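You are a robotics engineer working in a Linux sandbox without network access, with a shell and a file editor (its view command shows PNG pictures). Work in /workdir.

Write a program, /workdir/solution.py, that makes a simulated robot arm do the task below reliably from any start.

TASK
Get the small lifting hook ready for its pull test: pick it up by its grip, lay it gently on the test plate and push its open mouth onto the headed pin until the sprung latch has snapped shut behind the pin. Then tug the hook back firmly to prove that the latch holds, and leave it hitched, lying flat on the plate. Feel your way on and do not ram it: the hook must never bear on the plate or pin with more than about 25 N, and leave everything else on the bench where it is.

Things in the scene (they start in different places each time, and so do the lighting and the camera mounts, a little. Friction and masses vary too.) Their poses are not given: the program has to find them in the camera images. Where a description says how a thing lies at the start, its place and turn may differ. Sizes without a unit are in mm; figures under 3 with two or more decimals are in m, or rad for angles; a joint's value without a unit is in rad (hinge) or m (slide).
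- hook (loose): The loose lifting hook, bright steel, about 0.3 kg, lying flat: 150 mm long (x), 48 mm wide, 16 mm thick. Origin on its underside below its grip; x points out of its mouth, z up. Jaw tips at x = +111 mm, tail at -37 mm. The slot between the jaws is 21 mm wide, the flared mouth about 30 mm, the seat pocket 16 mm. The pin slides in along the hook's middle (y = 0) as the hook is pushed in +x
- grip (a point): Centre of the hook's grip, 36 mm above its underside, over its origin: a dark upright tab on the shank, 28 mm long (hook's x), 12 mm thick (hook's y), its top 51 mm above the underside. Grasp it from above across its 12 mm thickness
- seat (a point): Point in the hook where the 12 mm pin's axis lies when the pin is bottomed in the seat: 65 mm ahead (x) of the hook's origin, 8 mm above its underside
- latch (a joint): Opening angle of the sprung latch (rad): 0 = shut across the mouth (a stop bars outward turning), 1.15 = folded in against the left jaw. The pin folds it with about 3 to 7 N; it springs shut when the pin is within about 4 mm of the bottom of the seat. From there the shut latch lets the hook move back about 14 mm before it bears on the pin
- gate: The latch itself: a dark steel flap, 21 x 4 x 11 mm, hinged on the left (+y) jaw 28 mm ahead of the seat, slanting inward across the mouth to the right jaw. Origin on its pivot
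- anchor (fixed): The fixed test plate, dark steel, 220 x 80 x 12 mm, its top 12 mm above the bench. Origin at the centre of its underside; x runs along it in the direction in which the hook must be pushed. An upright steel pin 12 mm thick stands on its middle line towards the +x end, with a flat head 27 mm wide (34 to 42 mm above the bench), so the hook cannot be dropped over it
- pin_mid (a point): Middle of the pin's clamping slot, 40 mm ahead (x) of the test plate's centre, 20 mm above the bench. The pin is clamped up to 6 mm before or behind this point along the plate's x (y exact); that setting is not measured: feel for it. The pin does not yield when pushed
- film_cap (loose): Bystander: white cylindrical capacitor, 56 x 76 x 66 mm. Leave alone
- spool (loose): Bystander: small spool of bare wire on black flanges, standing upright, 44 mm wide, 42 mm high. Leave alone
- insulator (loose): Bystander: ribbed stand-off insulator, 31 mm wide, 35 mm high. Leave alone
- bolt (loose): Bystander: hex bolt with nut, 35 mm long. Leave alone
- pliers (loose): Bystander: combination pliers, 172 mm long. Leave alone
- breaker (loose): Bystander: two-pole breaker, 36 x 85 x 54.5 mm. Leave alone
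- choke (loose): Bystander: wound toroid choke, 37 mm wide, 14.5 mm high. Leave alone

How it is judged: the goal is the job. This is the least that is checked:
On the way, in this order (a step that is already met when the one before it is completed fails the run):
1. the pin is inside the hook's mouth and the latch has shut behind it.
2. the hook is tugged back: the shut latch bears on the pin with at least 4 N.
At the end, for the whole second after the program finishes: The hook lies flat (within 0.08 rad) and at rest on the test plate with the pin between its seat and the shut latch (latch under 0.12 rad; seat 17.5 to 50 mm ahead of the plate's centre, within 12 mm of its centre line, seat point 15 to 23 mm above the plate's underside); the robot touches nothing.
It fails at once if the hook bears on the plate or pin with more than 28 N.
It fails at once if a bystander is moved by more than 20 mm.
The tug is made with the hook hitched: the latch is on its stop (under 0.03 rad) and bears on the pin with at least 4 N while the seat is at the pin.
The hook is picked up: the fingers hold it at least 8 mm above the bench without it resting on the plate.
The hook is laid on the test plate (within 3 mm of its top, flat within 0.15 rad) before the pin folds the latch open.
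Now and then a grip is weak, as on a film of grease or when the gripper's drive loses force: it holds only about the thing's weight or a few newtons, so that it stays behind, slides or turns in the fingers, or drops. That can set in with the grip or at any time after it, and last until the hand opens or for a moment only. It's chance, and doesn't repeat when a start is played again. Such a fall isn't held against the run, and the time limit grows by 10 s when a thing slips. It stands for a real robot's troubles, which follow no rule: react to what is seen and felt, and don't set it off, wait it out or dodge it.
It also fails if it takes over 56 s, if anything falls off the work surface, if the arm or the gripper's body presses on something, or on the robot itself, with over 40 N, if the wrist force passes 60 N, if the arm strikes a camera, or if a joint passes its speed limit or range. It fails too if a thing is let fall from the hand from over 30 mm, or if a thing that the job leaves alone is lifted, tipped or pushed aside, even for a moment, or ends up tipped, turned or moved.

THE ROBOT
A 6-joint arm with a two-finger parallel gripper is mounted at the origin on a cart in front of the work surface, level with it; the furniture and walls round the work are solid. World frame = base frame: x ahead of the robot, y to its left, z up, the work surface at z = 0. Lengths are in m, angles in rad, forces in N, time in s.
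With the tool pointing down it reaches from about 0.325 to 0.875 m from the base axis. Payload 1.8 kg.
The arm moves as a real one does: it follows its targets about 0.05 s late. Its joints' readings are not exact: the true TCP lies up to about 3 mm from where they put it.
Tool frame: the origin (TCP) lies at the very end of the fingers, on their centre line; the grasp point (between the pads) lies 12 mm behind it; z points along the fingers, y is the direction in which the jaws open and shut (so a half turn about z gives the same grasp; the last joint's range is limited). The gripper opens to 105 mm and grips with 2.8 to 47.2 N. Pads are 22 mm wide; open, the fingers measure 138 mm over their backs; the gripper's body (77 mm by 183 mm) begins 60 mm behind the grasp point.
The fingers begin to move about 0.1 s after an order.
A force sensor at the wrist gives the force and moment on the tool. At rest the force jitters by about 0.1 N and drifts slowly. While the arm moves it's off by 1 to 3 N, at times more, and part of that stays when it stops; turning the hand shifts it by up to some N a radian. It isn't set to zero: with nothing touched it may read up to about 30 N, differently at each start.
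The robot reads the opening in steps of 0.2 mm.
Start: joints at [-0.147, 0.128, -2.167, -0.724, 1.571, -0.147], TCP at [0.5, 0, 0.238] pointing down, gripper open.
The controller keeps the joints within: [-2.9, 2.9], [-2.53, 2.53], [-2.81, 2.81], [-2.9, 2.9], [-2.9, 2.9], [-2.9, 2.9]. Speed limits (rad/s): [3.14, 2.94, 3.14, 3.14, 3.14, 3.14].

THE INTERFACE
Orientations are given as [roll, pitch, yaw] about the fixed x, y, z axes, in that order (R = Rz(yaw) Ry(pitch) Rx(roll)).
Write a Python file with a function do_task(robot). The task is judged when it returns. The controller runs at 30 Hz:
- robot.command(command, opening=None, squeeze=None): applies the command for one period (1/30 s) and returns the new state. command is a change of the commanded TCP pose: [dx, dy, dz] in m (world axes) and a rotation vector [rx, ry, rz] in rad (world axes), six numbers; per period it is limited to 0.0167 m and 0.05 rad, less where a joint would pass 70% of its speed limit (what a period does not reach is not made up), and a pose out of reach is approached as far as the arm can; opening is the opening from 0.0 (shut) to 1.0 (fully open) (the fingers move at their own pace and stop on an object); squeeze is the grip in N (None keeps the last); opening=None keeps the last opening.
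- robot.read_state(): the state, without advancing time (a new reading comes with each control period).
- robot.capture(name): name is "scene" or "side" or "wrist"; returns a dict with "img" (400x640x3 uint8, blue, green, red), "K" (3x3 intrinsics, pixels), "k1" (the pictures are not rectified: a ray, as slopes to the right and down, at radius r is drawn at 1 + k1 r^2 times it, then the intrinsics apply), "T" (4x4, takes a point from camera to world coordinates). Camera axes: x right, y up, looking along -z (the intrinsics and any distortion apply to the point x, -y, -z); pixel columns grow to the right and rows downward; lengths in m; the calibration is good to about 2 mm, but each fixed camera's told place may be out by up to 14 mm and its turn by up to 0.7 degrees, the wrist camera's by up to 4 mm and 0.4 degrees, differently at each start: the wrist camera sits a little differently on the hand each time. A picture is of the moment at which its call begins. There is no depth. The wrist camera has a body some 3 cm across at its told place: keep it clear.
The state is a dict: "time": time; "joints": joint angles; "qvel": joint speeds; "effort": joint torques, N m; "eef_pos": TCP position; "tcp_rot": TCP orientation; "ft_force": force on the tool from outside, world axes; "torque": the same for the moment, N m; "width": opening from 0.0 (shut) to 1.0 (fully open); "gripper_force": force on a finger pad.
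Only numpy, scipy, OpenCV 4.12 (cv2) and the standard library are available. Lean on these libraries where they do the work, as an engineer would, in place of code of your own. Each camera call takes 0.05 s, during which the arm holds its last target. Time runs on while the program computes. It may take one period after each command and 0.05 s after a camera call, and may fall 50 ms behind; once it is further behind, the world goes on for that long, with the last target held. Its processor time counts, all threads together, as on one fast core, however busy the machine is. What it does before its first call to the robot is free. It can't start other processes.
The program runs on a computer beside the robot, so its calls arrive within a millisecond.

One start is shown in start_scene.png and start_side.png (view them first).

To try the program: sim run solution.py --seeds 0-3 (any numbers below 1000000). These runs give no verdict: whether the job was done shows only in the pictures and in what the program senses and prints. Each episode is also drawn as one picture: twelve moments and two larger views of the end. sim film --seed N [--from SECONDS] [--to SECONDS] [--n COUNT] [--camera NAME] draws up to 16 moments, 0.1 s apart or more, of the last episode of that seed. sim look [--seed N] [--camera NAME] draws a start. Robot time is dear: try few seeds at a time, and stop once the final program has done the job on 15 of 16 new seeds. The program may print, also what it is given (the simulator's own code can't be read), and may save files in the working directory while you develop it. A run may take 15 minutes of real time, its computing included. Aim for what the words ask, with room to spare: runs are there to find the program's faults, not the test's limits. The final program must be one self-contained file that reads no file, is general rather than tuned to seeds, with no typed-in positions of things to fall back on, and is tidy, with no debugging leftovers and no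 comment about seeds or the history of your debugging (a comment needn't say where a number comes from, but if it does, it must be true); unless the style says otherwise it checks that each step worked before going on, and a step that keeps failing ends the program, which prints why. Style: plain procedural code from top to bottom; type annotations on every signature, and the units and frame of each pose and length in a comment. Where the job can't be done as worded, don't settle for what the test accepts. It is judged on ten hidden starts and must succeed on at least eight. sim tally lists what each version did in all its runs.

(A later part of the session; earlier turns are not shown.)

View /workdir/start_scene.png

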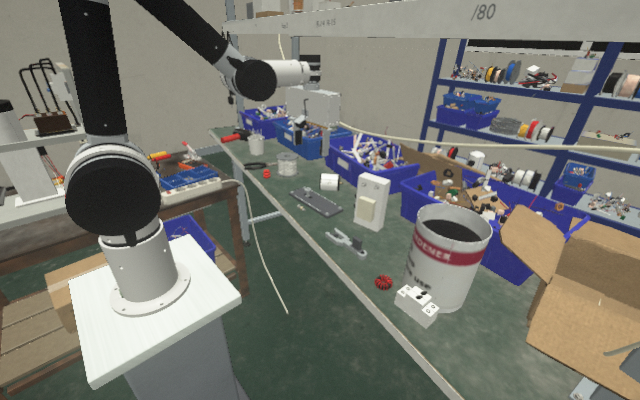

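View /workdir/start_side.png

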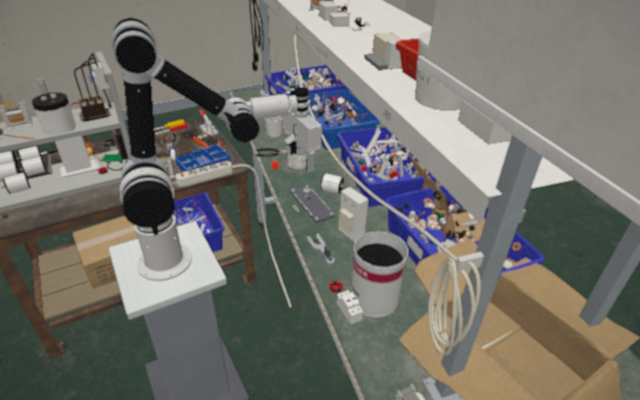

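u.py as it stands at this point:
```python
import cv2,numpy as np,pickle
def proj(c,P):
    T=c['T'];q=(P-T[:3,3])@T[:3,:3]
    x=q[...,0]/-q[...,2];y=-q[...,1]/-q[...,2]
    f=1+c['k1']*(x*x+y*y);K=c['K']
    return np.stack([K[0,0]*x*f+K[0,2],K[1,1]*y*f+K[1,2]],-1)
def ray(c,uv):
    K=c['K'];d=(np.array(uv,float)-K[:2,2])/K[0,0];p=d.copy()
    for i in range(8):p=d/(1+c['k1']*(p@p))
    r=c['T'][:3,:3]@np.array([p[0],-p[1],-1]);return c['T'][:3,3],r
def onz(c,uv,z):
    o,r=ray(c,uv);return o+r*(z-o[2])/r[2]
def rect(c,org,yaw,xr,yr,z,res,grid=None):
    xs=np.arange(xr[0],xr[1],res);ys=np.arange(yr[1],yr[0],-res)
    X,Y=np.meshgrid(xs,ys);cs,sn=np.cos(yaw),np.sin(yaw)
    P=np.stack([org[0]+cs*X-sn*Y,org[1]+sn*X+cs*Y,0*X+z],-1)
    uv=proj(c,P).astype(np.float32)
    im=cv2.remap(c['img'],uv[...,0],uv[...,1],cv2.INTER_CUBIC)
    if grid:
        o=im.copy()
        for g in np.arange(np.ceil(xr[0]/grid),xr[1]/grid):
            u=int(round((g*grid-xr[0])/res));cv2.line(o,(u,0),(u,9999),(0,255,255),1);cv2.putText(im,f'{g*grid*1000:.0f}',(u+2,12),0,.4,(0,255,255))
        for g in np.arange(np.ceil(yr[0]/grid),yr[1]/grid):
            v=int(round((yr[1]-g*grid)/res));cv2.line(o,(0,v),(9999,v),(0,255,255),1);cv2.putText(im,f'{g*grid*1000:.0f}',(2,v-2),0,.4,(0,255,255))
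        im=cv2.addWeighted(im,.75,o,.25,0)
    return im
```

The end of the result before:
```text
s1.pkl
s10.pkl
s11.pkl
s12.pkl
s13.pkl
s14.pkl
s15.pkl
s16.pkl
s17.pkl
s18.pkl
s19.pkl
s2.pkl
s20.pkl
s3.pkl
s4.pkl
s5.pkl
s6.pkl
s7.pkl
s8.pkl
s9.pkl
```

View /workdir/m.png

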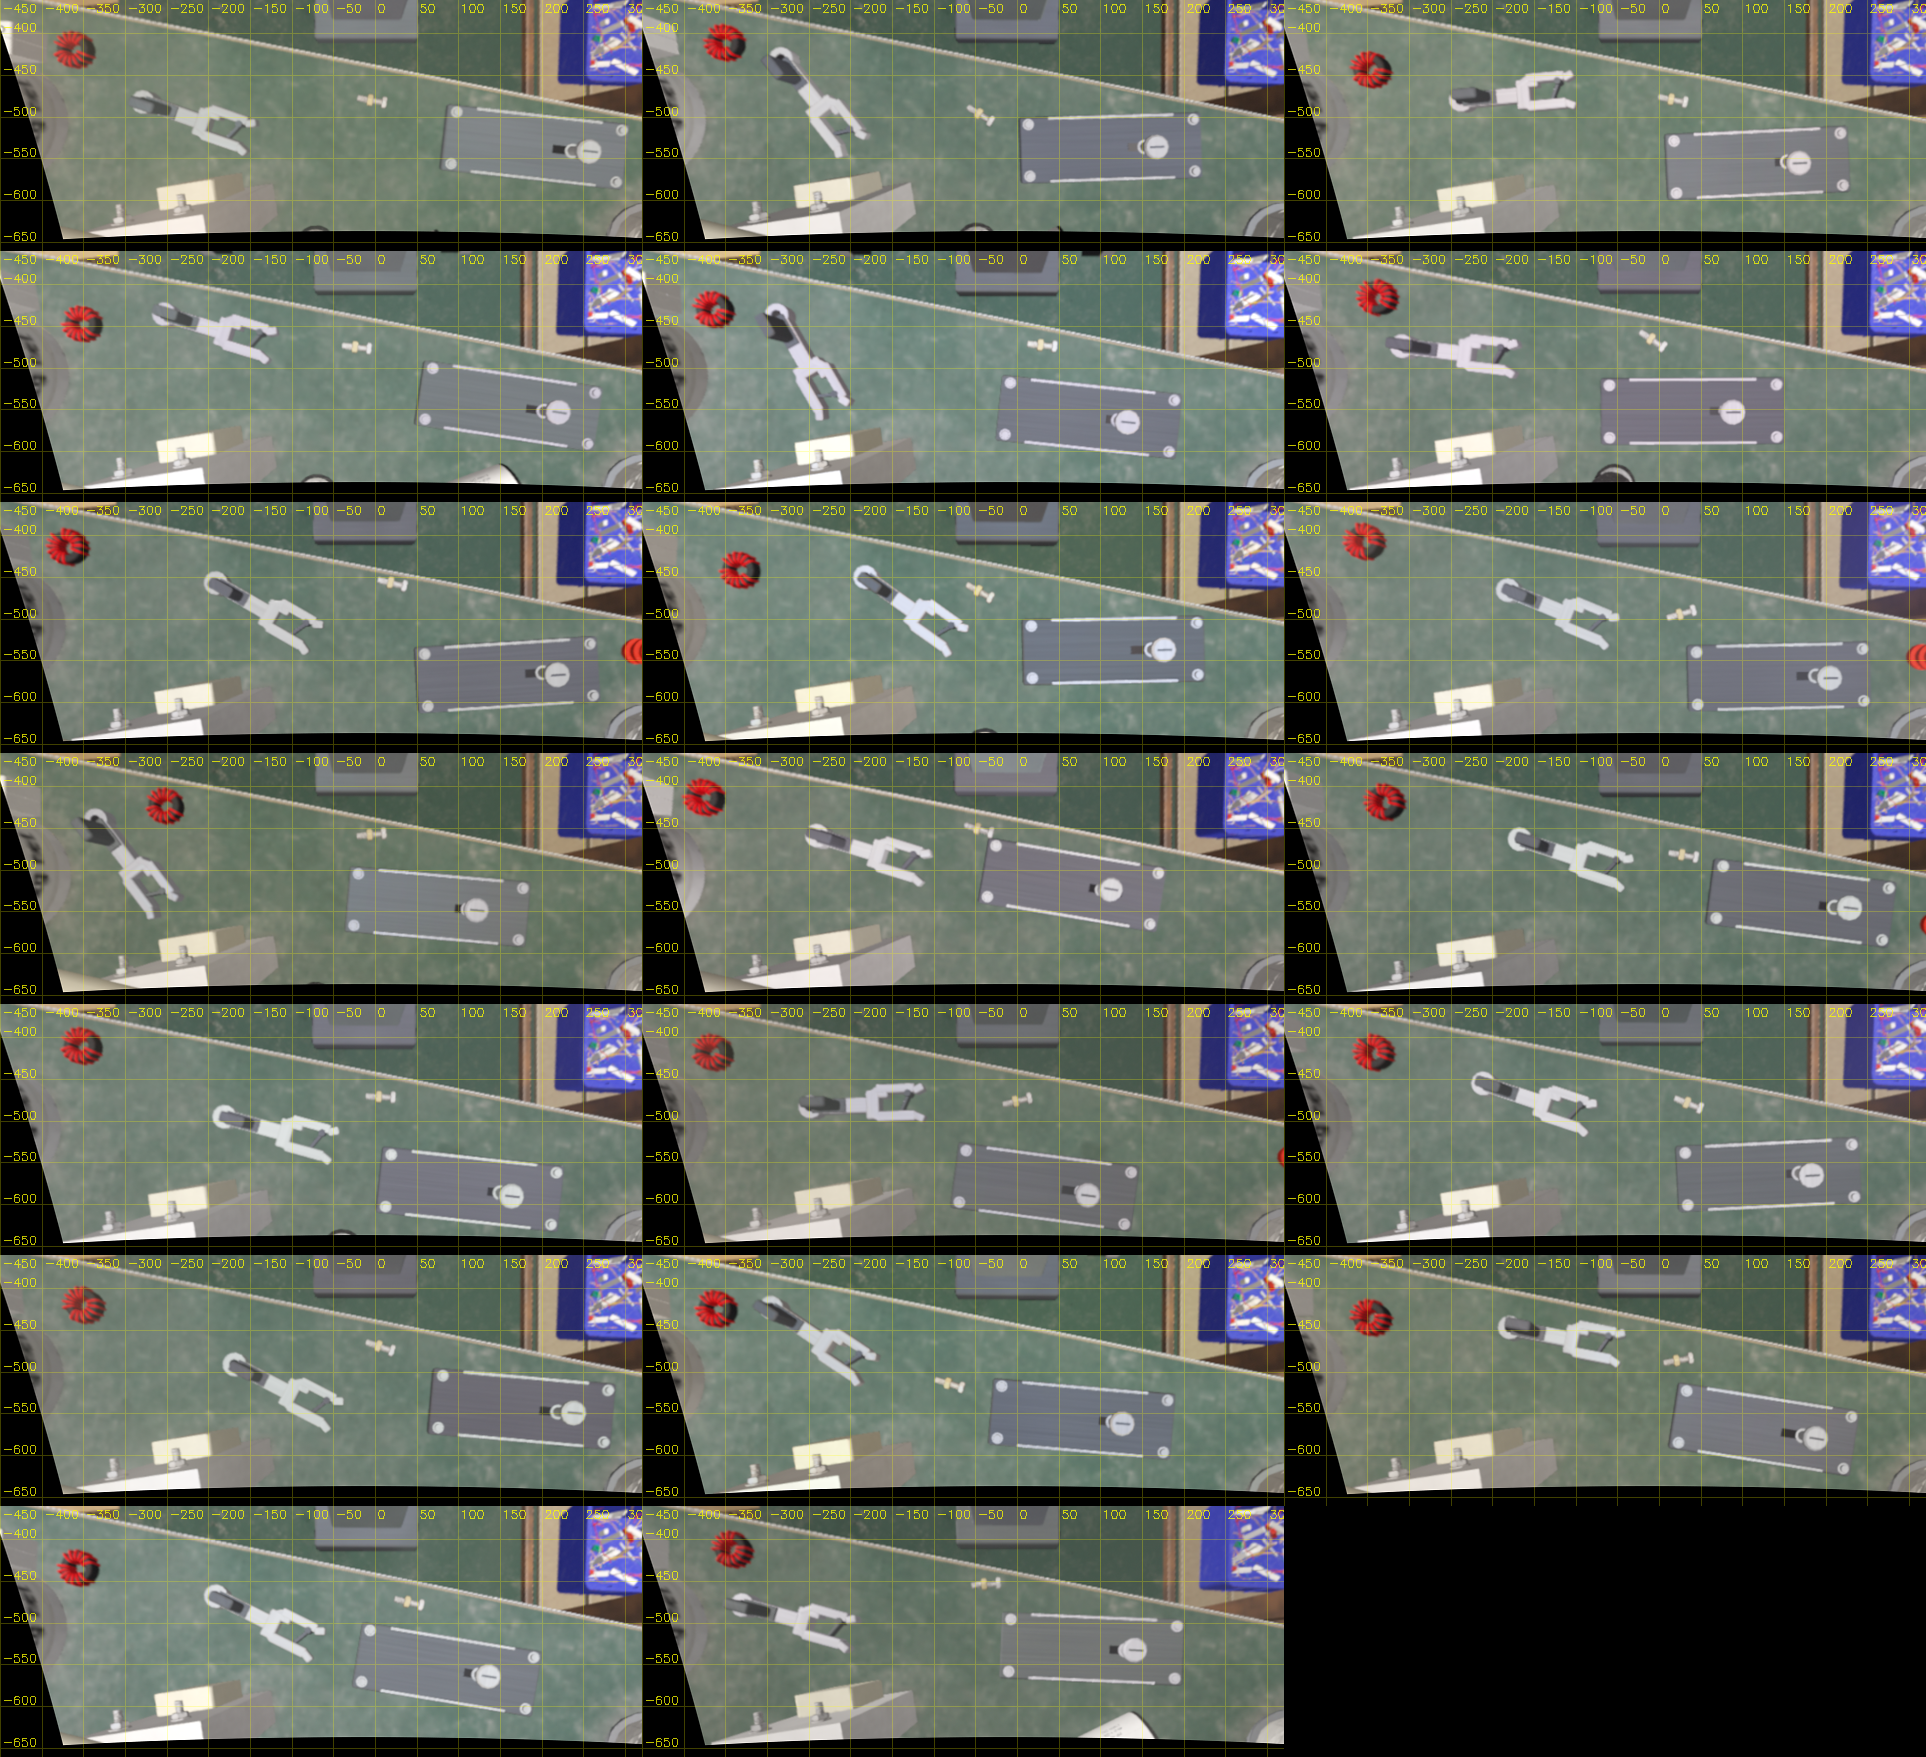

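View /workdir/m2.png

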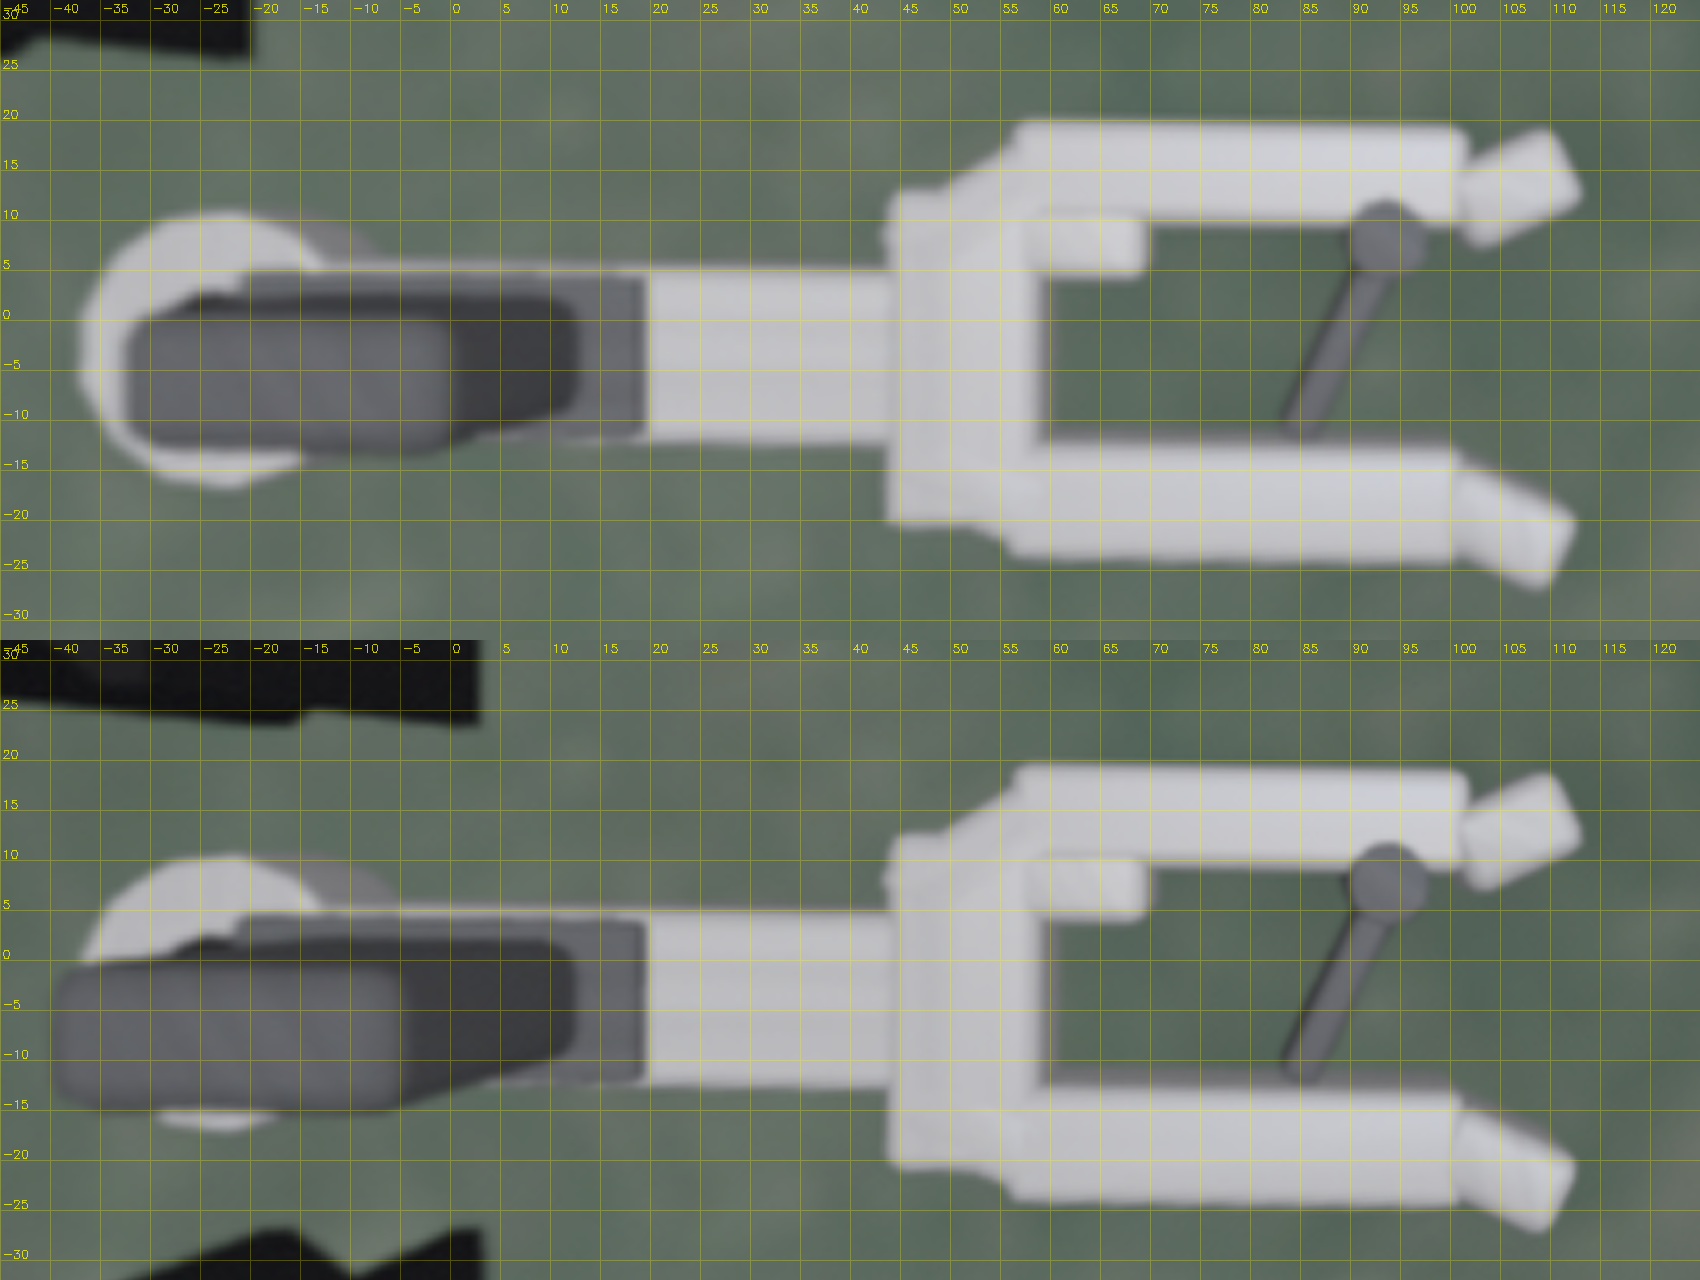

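```bash
cd /workdir; python3 -c "
from u import *
o,L=pickle.load(open('d/p1.pkl','rb'))
p=pickle.load(open('d/p0.pkl','rb'));w=[c for n,c,s in p if n=='wrist']
def z(im,x0,y0,x1,y1,f=3):
    a=cv2.resize(im[y0:y1,x0:x1],None,fx=f,fy=f,interpolation=cv2.INTER_CUBIC)
    for x in range(-(-x0//20)*20,x1,20):cv2.putText(a,str(x),((x-x0)*f,10),0,.35,(0,0,255));cv2.line(a,((x-x0)*f+1,0),((x-x0)*f+1,999),(0,160,160))
    for y in range(-(-y0//20)*20,y1,20):cv2.putText(a,str(y),(0,(y-y0)*f),0,.35,(0,0,255));cv2.line(a,(0,(y-y0)*f+1),(999,(y-y0)*f+1),(0,160,160))
    return a
A=[z(w[0]['img'],330,0,640,130),z(w[1]['img'],330,0,640,130),z(o[1][1]['img'],330,0,640,130),z(o[2][1]['img'],330,0,640,130),z(o[7][1]['img'],330,230,640,360),z(o[1][1]['img'],330,230,640,360),z(o[2][1]['img'],330,230,640,360),z(w[4]['img'],330,0,640,130)]
cv2.imwrite('m.png',np.vstack([np.hstack(A[i:i+2]) for i in (0,2,4,6)]))
ims=[rect(o[i][1],(.525,.1305),np.radians(80.5),(-.12,.12),(-.046,.046),0.012,.000135,.01) for i in (10,16,21)]
cv2.imwrite('m2.png',np.vstack(ims))
"
```

View /workdir/m.png

View /workdir/m2.png

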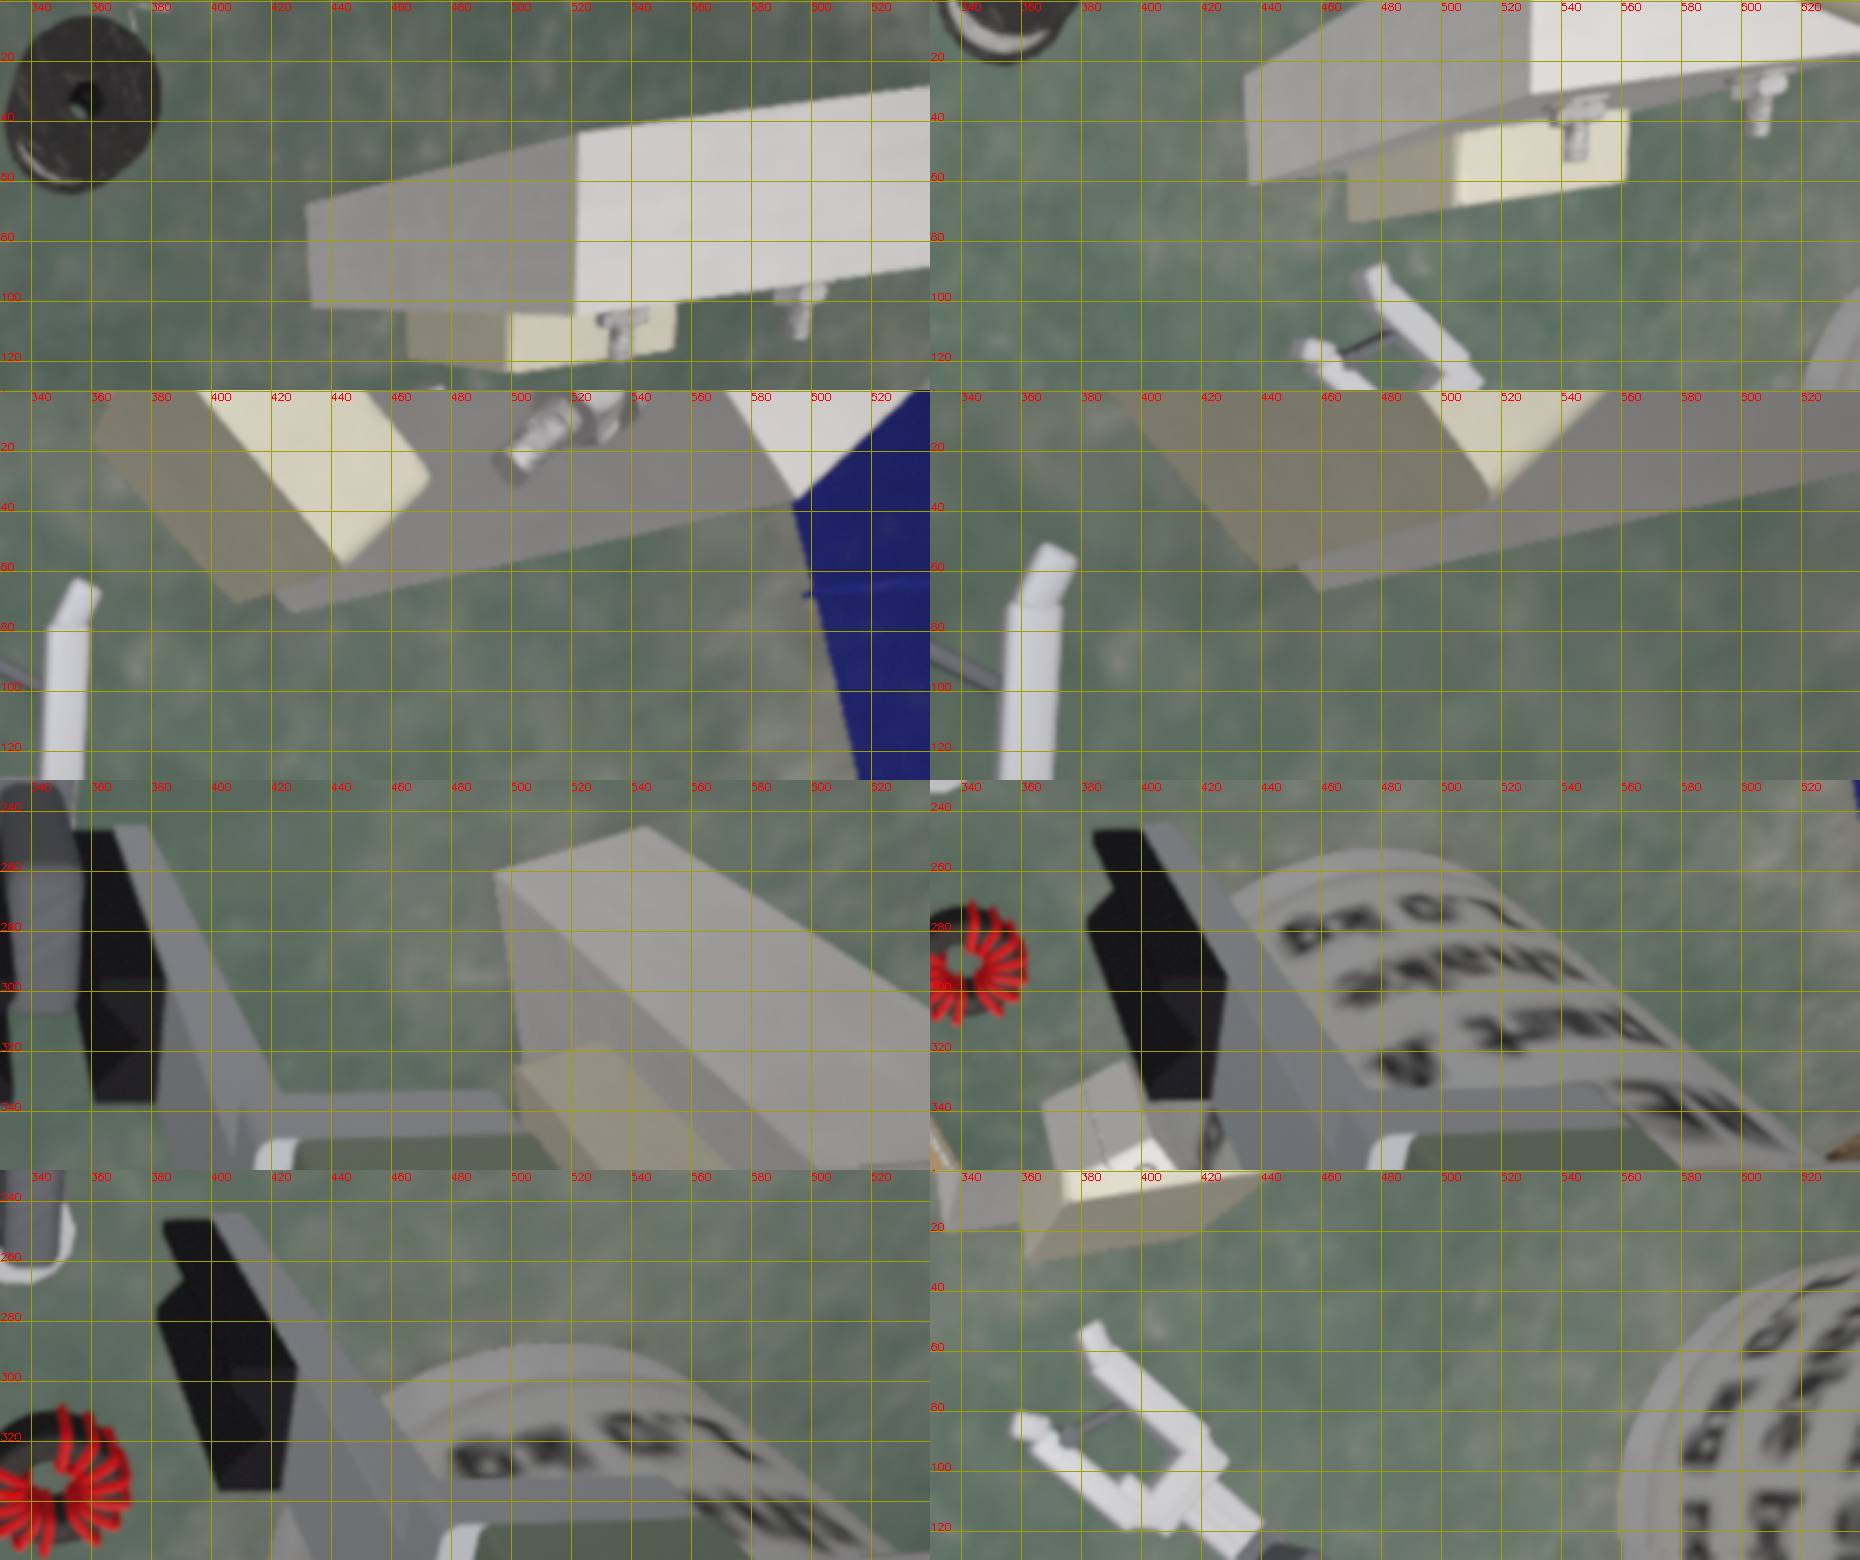

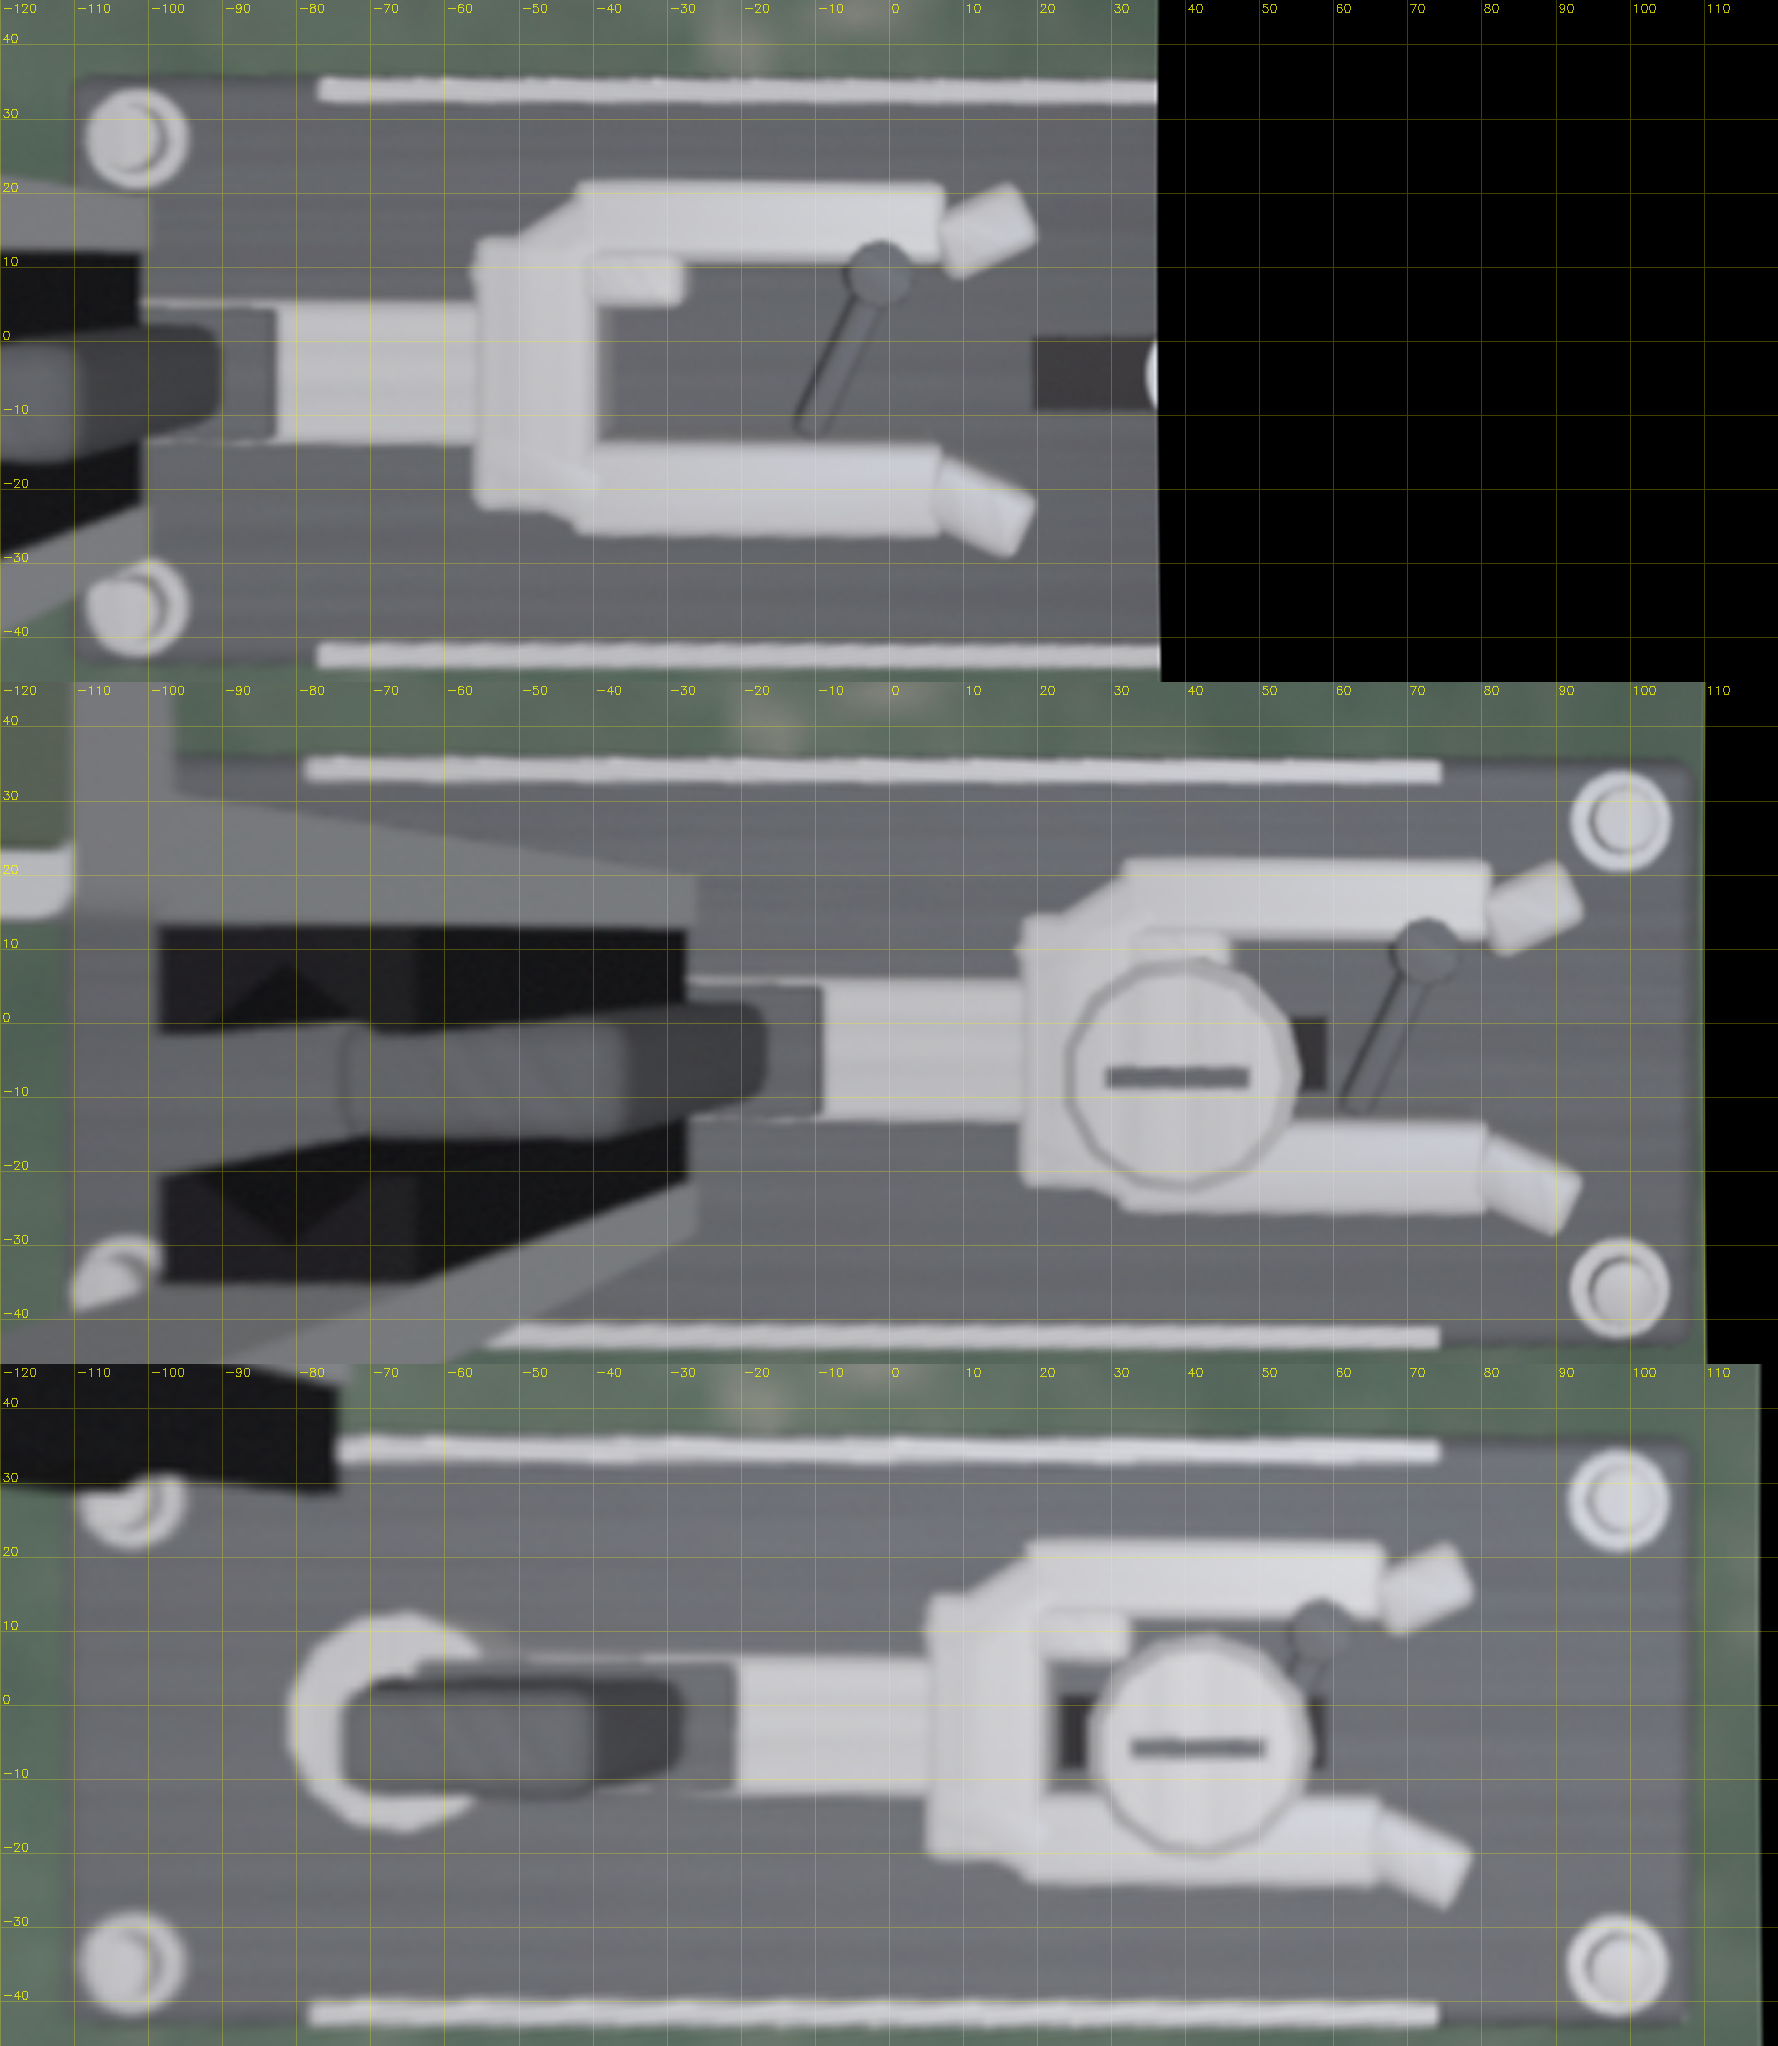

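```bash
cd /workdir; python3 -c "
from u import *
o,L=pickle.load(open('d/p1.pkl','rb'))
p=pickle.load(open('d/p0.pkl','rb'));w=[c for n,c,s in p if n=='wrist']
def tri(*a):
    A=np.zeros((3,3));b=np.zeros(3)
    for c,uv in a:
        o,r=ray(c,uv);r/=np.linalg.norm(r);M=np.eye(3)-np.outer(r,r);A+=M;b+=M@o
    return np.linalg.solve(A,b).round(4)
c=[x[1] for x in o]
print('base FL',tri((w[0],(433.5,102)),(w[1],(436,61)),(c[7],(494,260))))
print('base BL',tri((w[0],(431,68)),(w[1],(434,25)),(c[7],(544,245))))
print('base FR',tri((c[1],(426,74)),(c[2],(459,66))),onz(c[1],(426,74),0))
print('top FL',tri((w[0],(521,104.5)),(w[1],(530,31))))
print('top FR',onz(c[1],(594,36),.174))
print('cream top L',tri((w[0],(499,124)),(w[1],(504,68)),(w[4],(374,10))))
print('cream top R',tri((w[0],(554,115)),(w[1],(561.5,60)),(c[1],(444,58)),(c[2],(517,35))))
print('stud R',tri((w[0],(596,112)),(w[1],(606,45)),(c[1],(499,27))))
print('stud L',tri((w[0],(536,120)),(w[1],(545,53))))
P=np.array([onz(cc,uv,0)[:2] for cc,uv in [(c[1],(430,267)),(c[1],(478,252)),(c[1],(515,264)),(c[2],(458,304)),(c[2],(515,287)),(c[2],(555,297)),(w[4],(559,110)),(w[4],(600,42)),(w[4],(572,72))]]);print(P)
A=np.c_[2*P,np.ones(len(P))];x=np.linalg.lstsq(A,(P**2).sum(1),rcond=None)[0];print(x[:2],np.sqrt(x[2]+x[0]**2+x[1]**2))
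sc=c[6];im=sc['img'].copy()
from scipy.spatial.transform import Rotation as R
s=o[5][2];Rm=R.from_euler('xyz',s['tcp_rot']).as_matrix()
im=cv2.resize(im,None,fx=6,fy=6,interpolation=cv2.INTER_CUBIC)
for z in(-.072,-.15):
  Q=np.array([[a*.0385,b*.0915,z] for a,b in((1,1),(1,-1),(-1,-1),(-1,1))])@Rm.T+s['eef_pos']
  cv2.polylines(im,[(proj(sc,Q)*6+2.5).astype(int)],True,(0,0,255))
for z in(0,.19):
  t=np.linspace(0,6.28,30);Q=np.c_[x[0]+.075*np.cos(t),x[1]+.075*np.sin(t),0*t+z]
  cv2.polylines(im,[(proj(sc,Q)*6+2.5).astype(int)],True,(0,255,255))
cv2.imwrite('m.png',im[110*6:330*6,250*6:520*6])
"
```

View /workdir/m.png

```text
base FL [ 0.5803 -0.1267  0.0089]
base BL [ 0.6181 -0.1209  0.0079]
base FR [ 0.5928 -0.217   0.0135] [ 0.59699529 -0.21895308  0.        ]
top FL [ 0.5808 -0.1308  0.1696]
top FR [ 0.59537743 -0.21805196  0.174     ]
cream top L [ 0.5634 -0.1506  0.1113]
cream top R [ 0.5725 -0.2016  0.1114]
stud R [ 0.5769 -0.1983  0.1579]
stud L [ 0.5696 -0.1541  0.1548]
[[ 0.50387547 -0.38315436]
 [ 0.55254552 -0.39831333]
 [ 0.57769946 -0.43512562]
 [ 0.5058715  -0.38483417]
 [ 0.55294662 -0.39978097]
 [ 0.57697994 -0.43111348]
 [ 0.49424627 -0.38389999]
 [ 0.56595448 -0.41556871]
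 [ 0.53476305 -0.39024788]]
[ 0.50558514 -0.46004833] 0.0763720121749891
```

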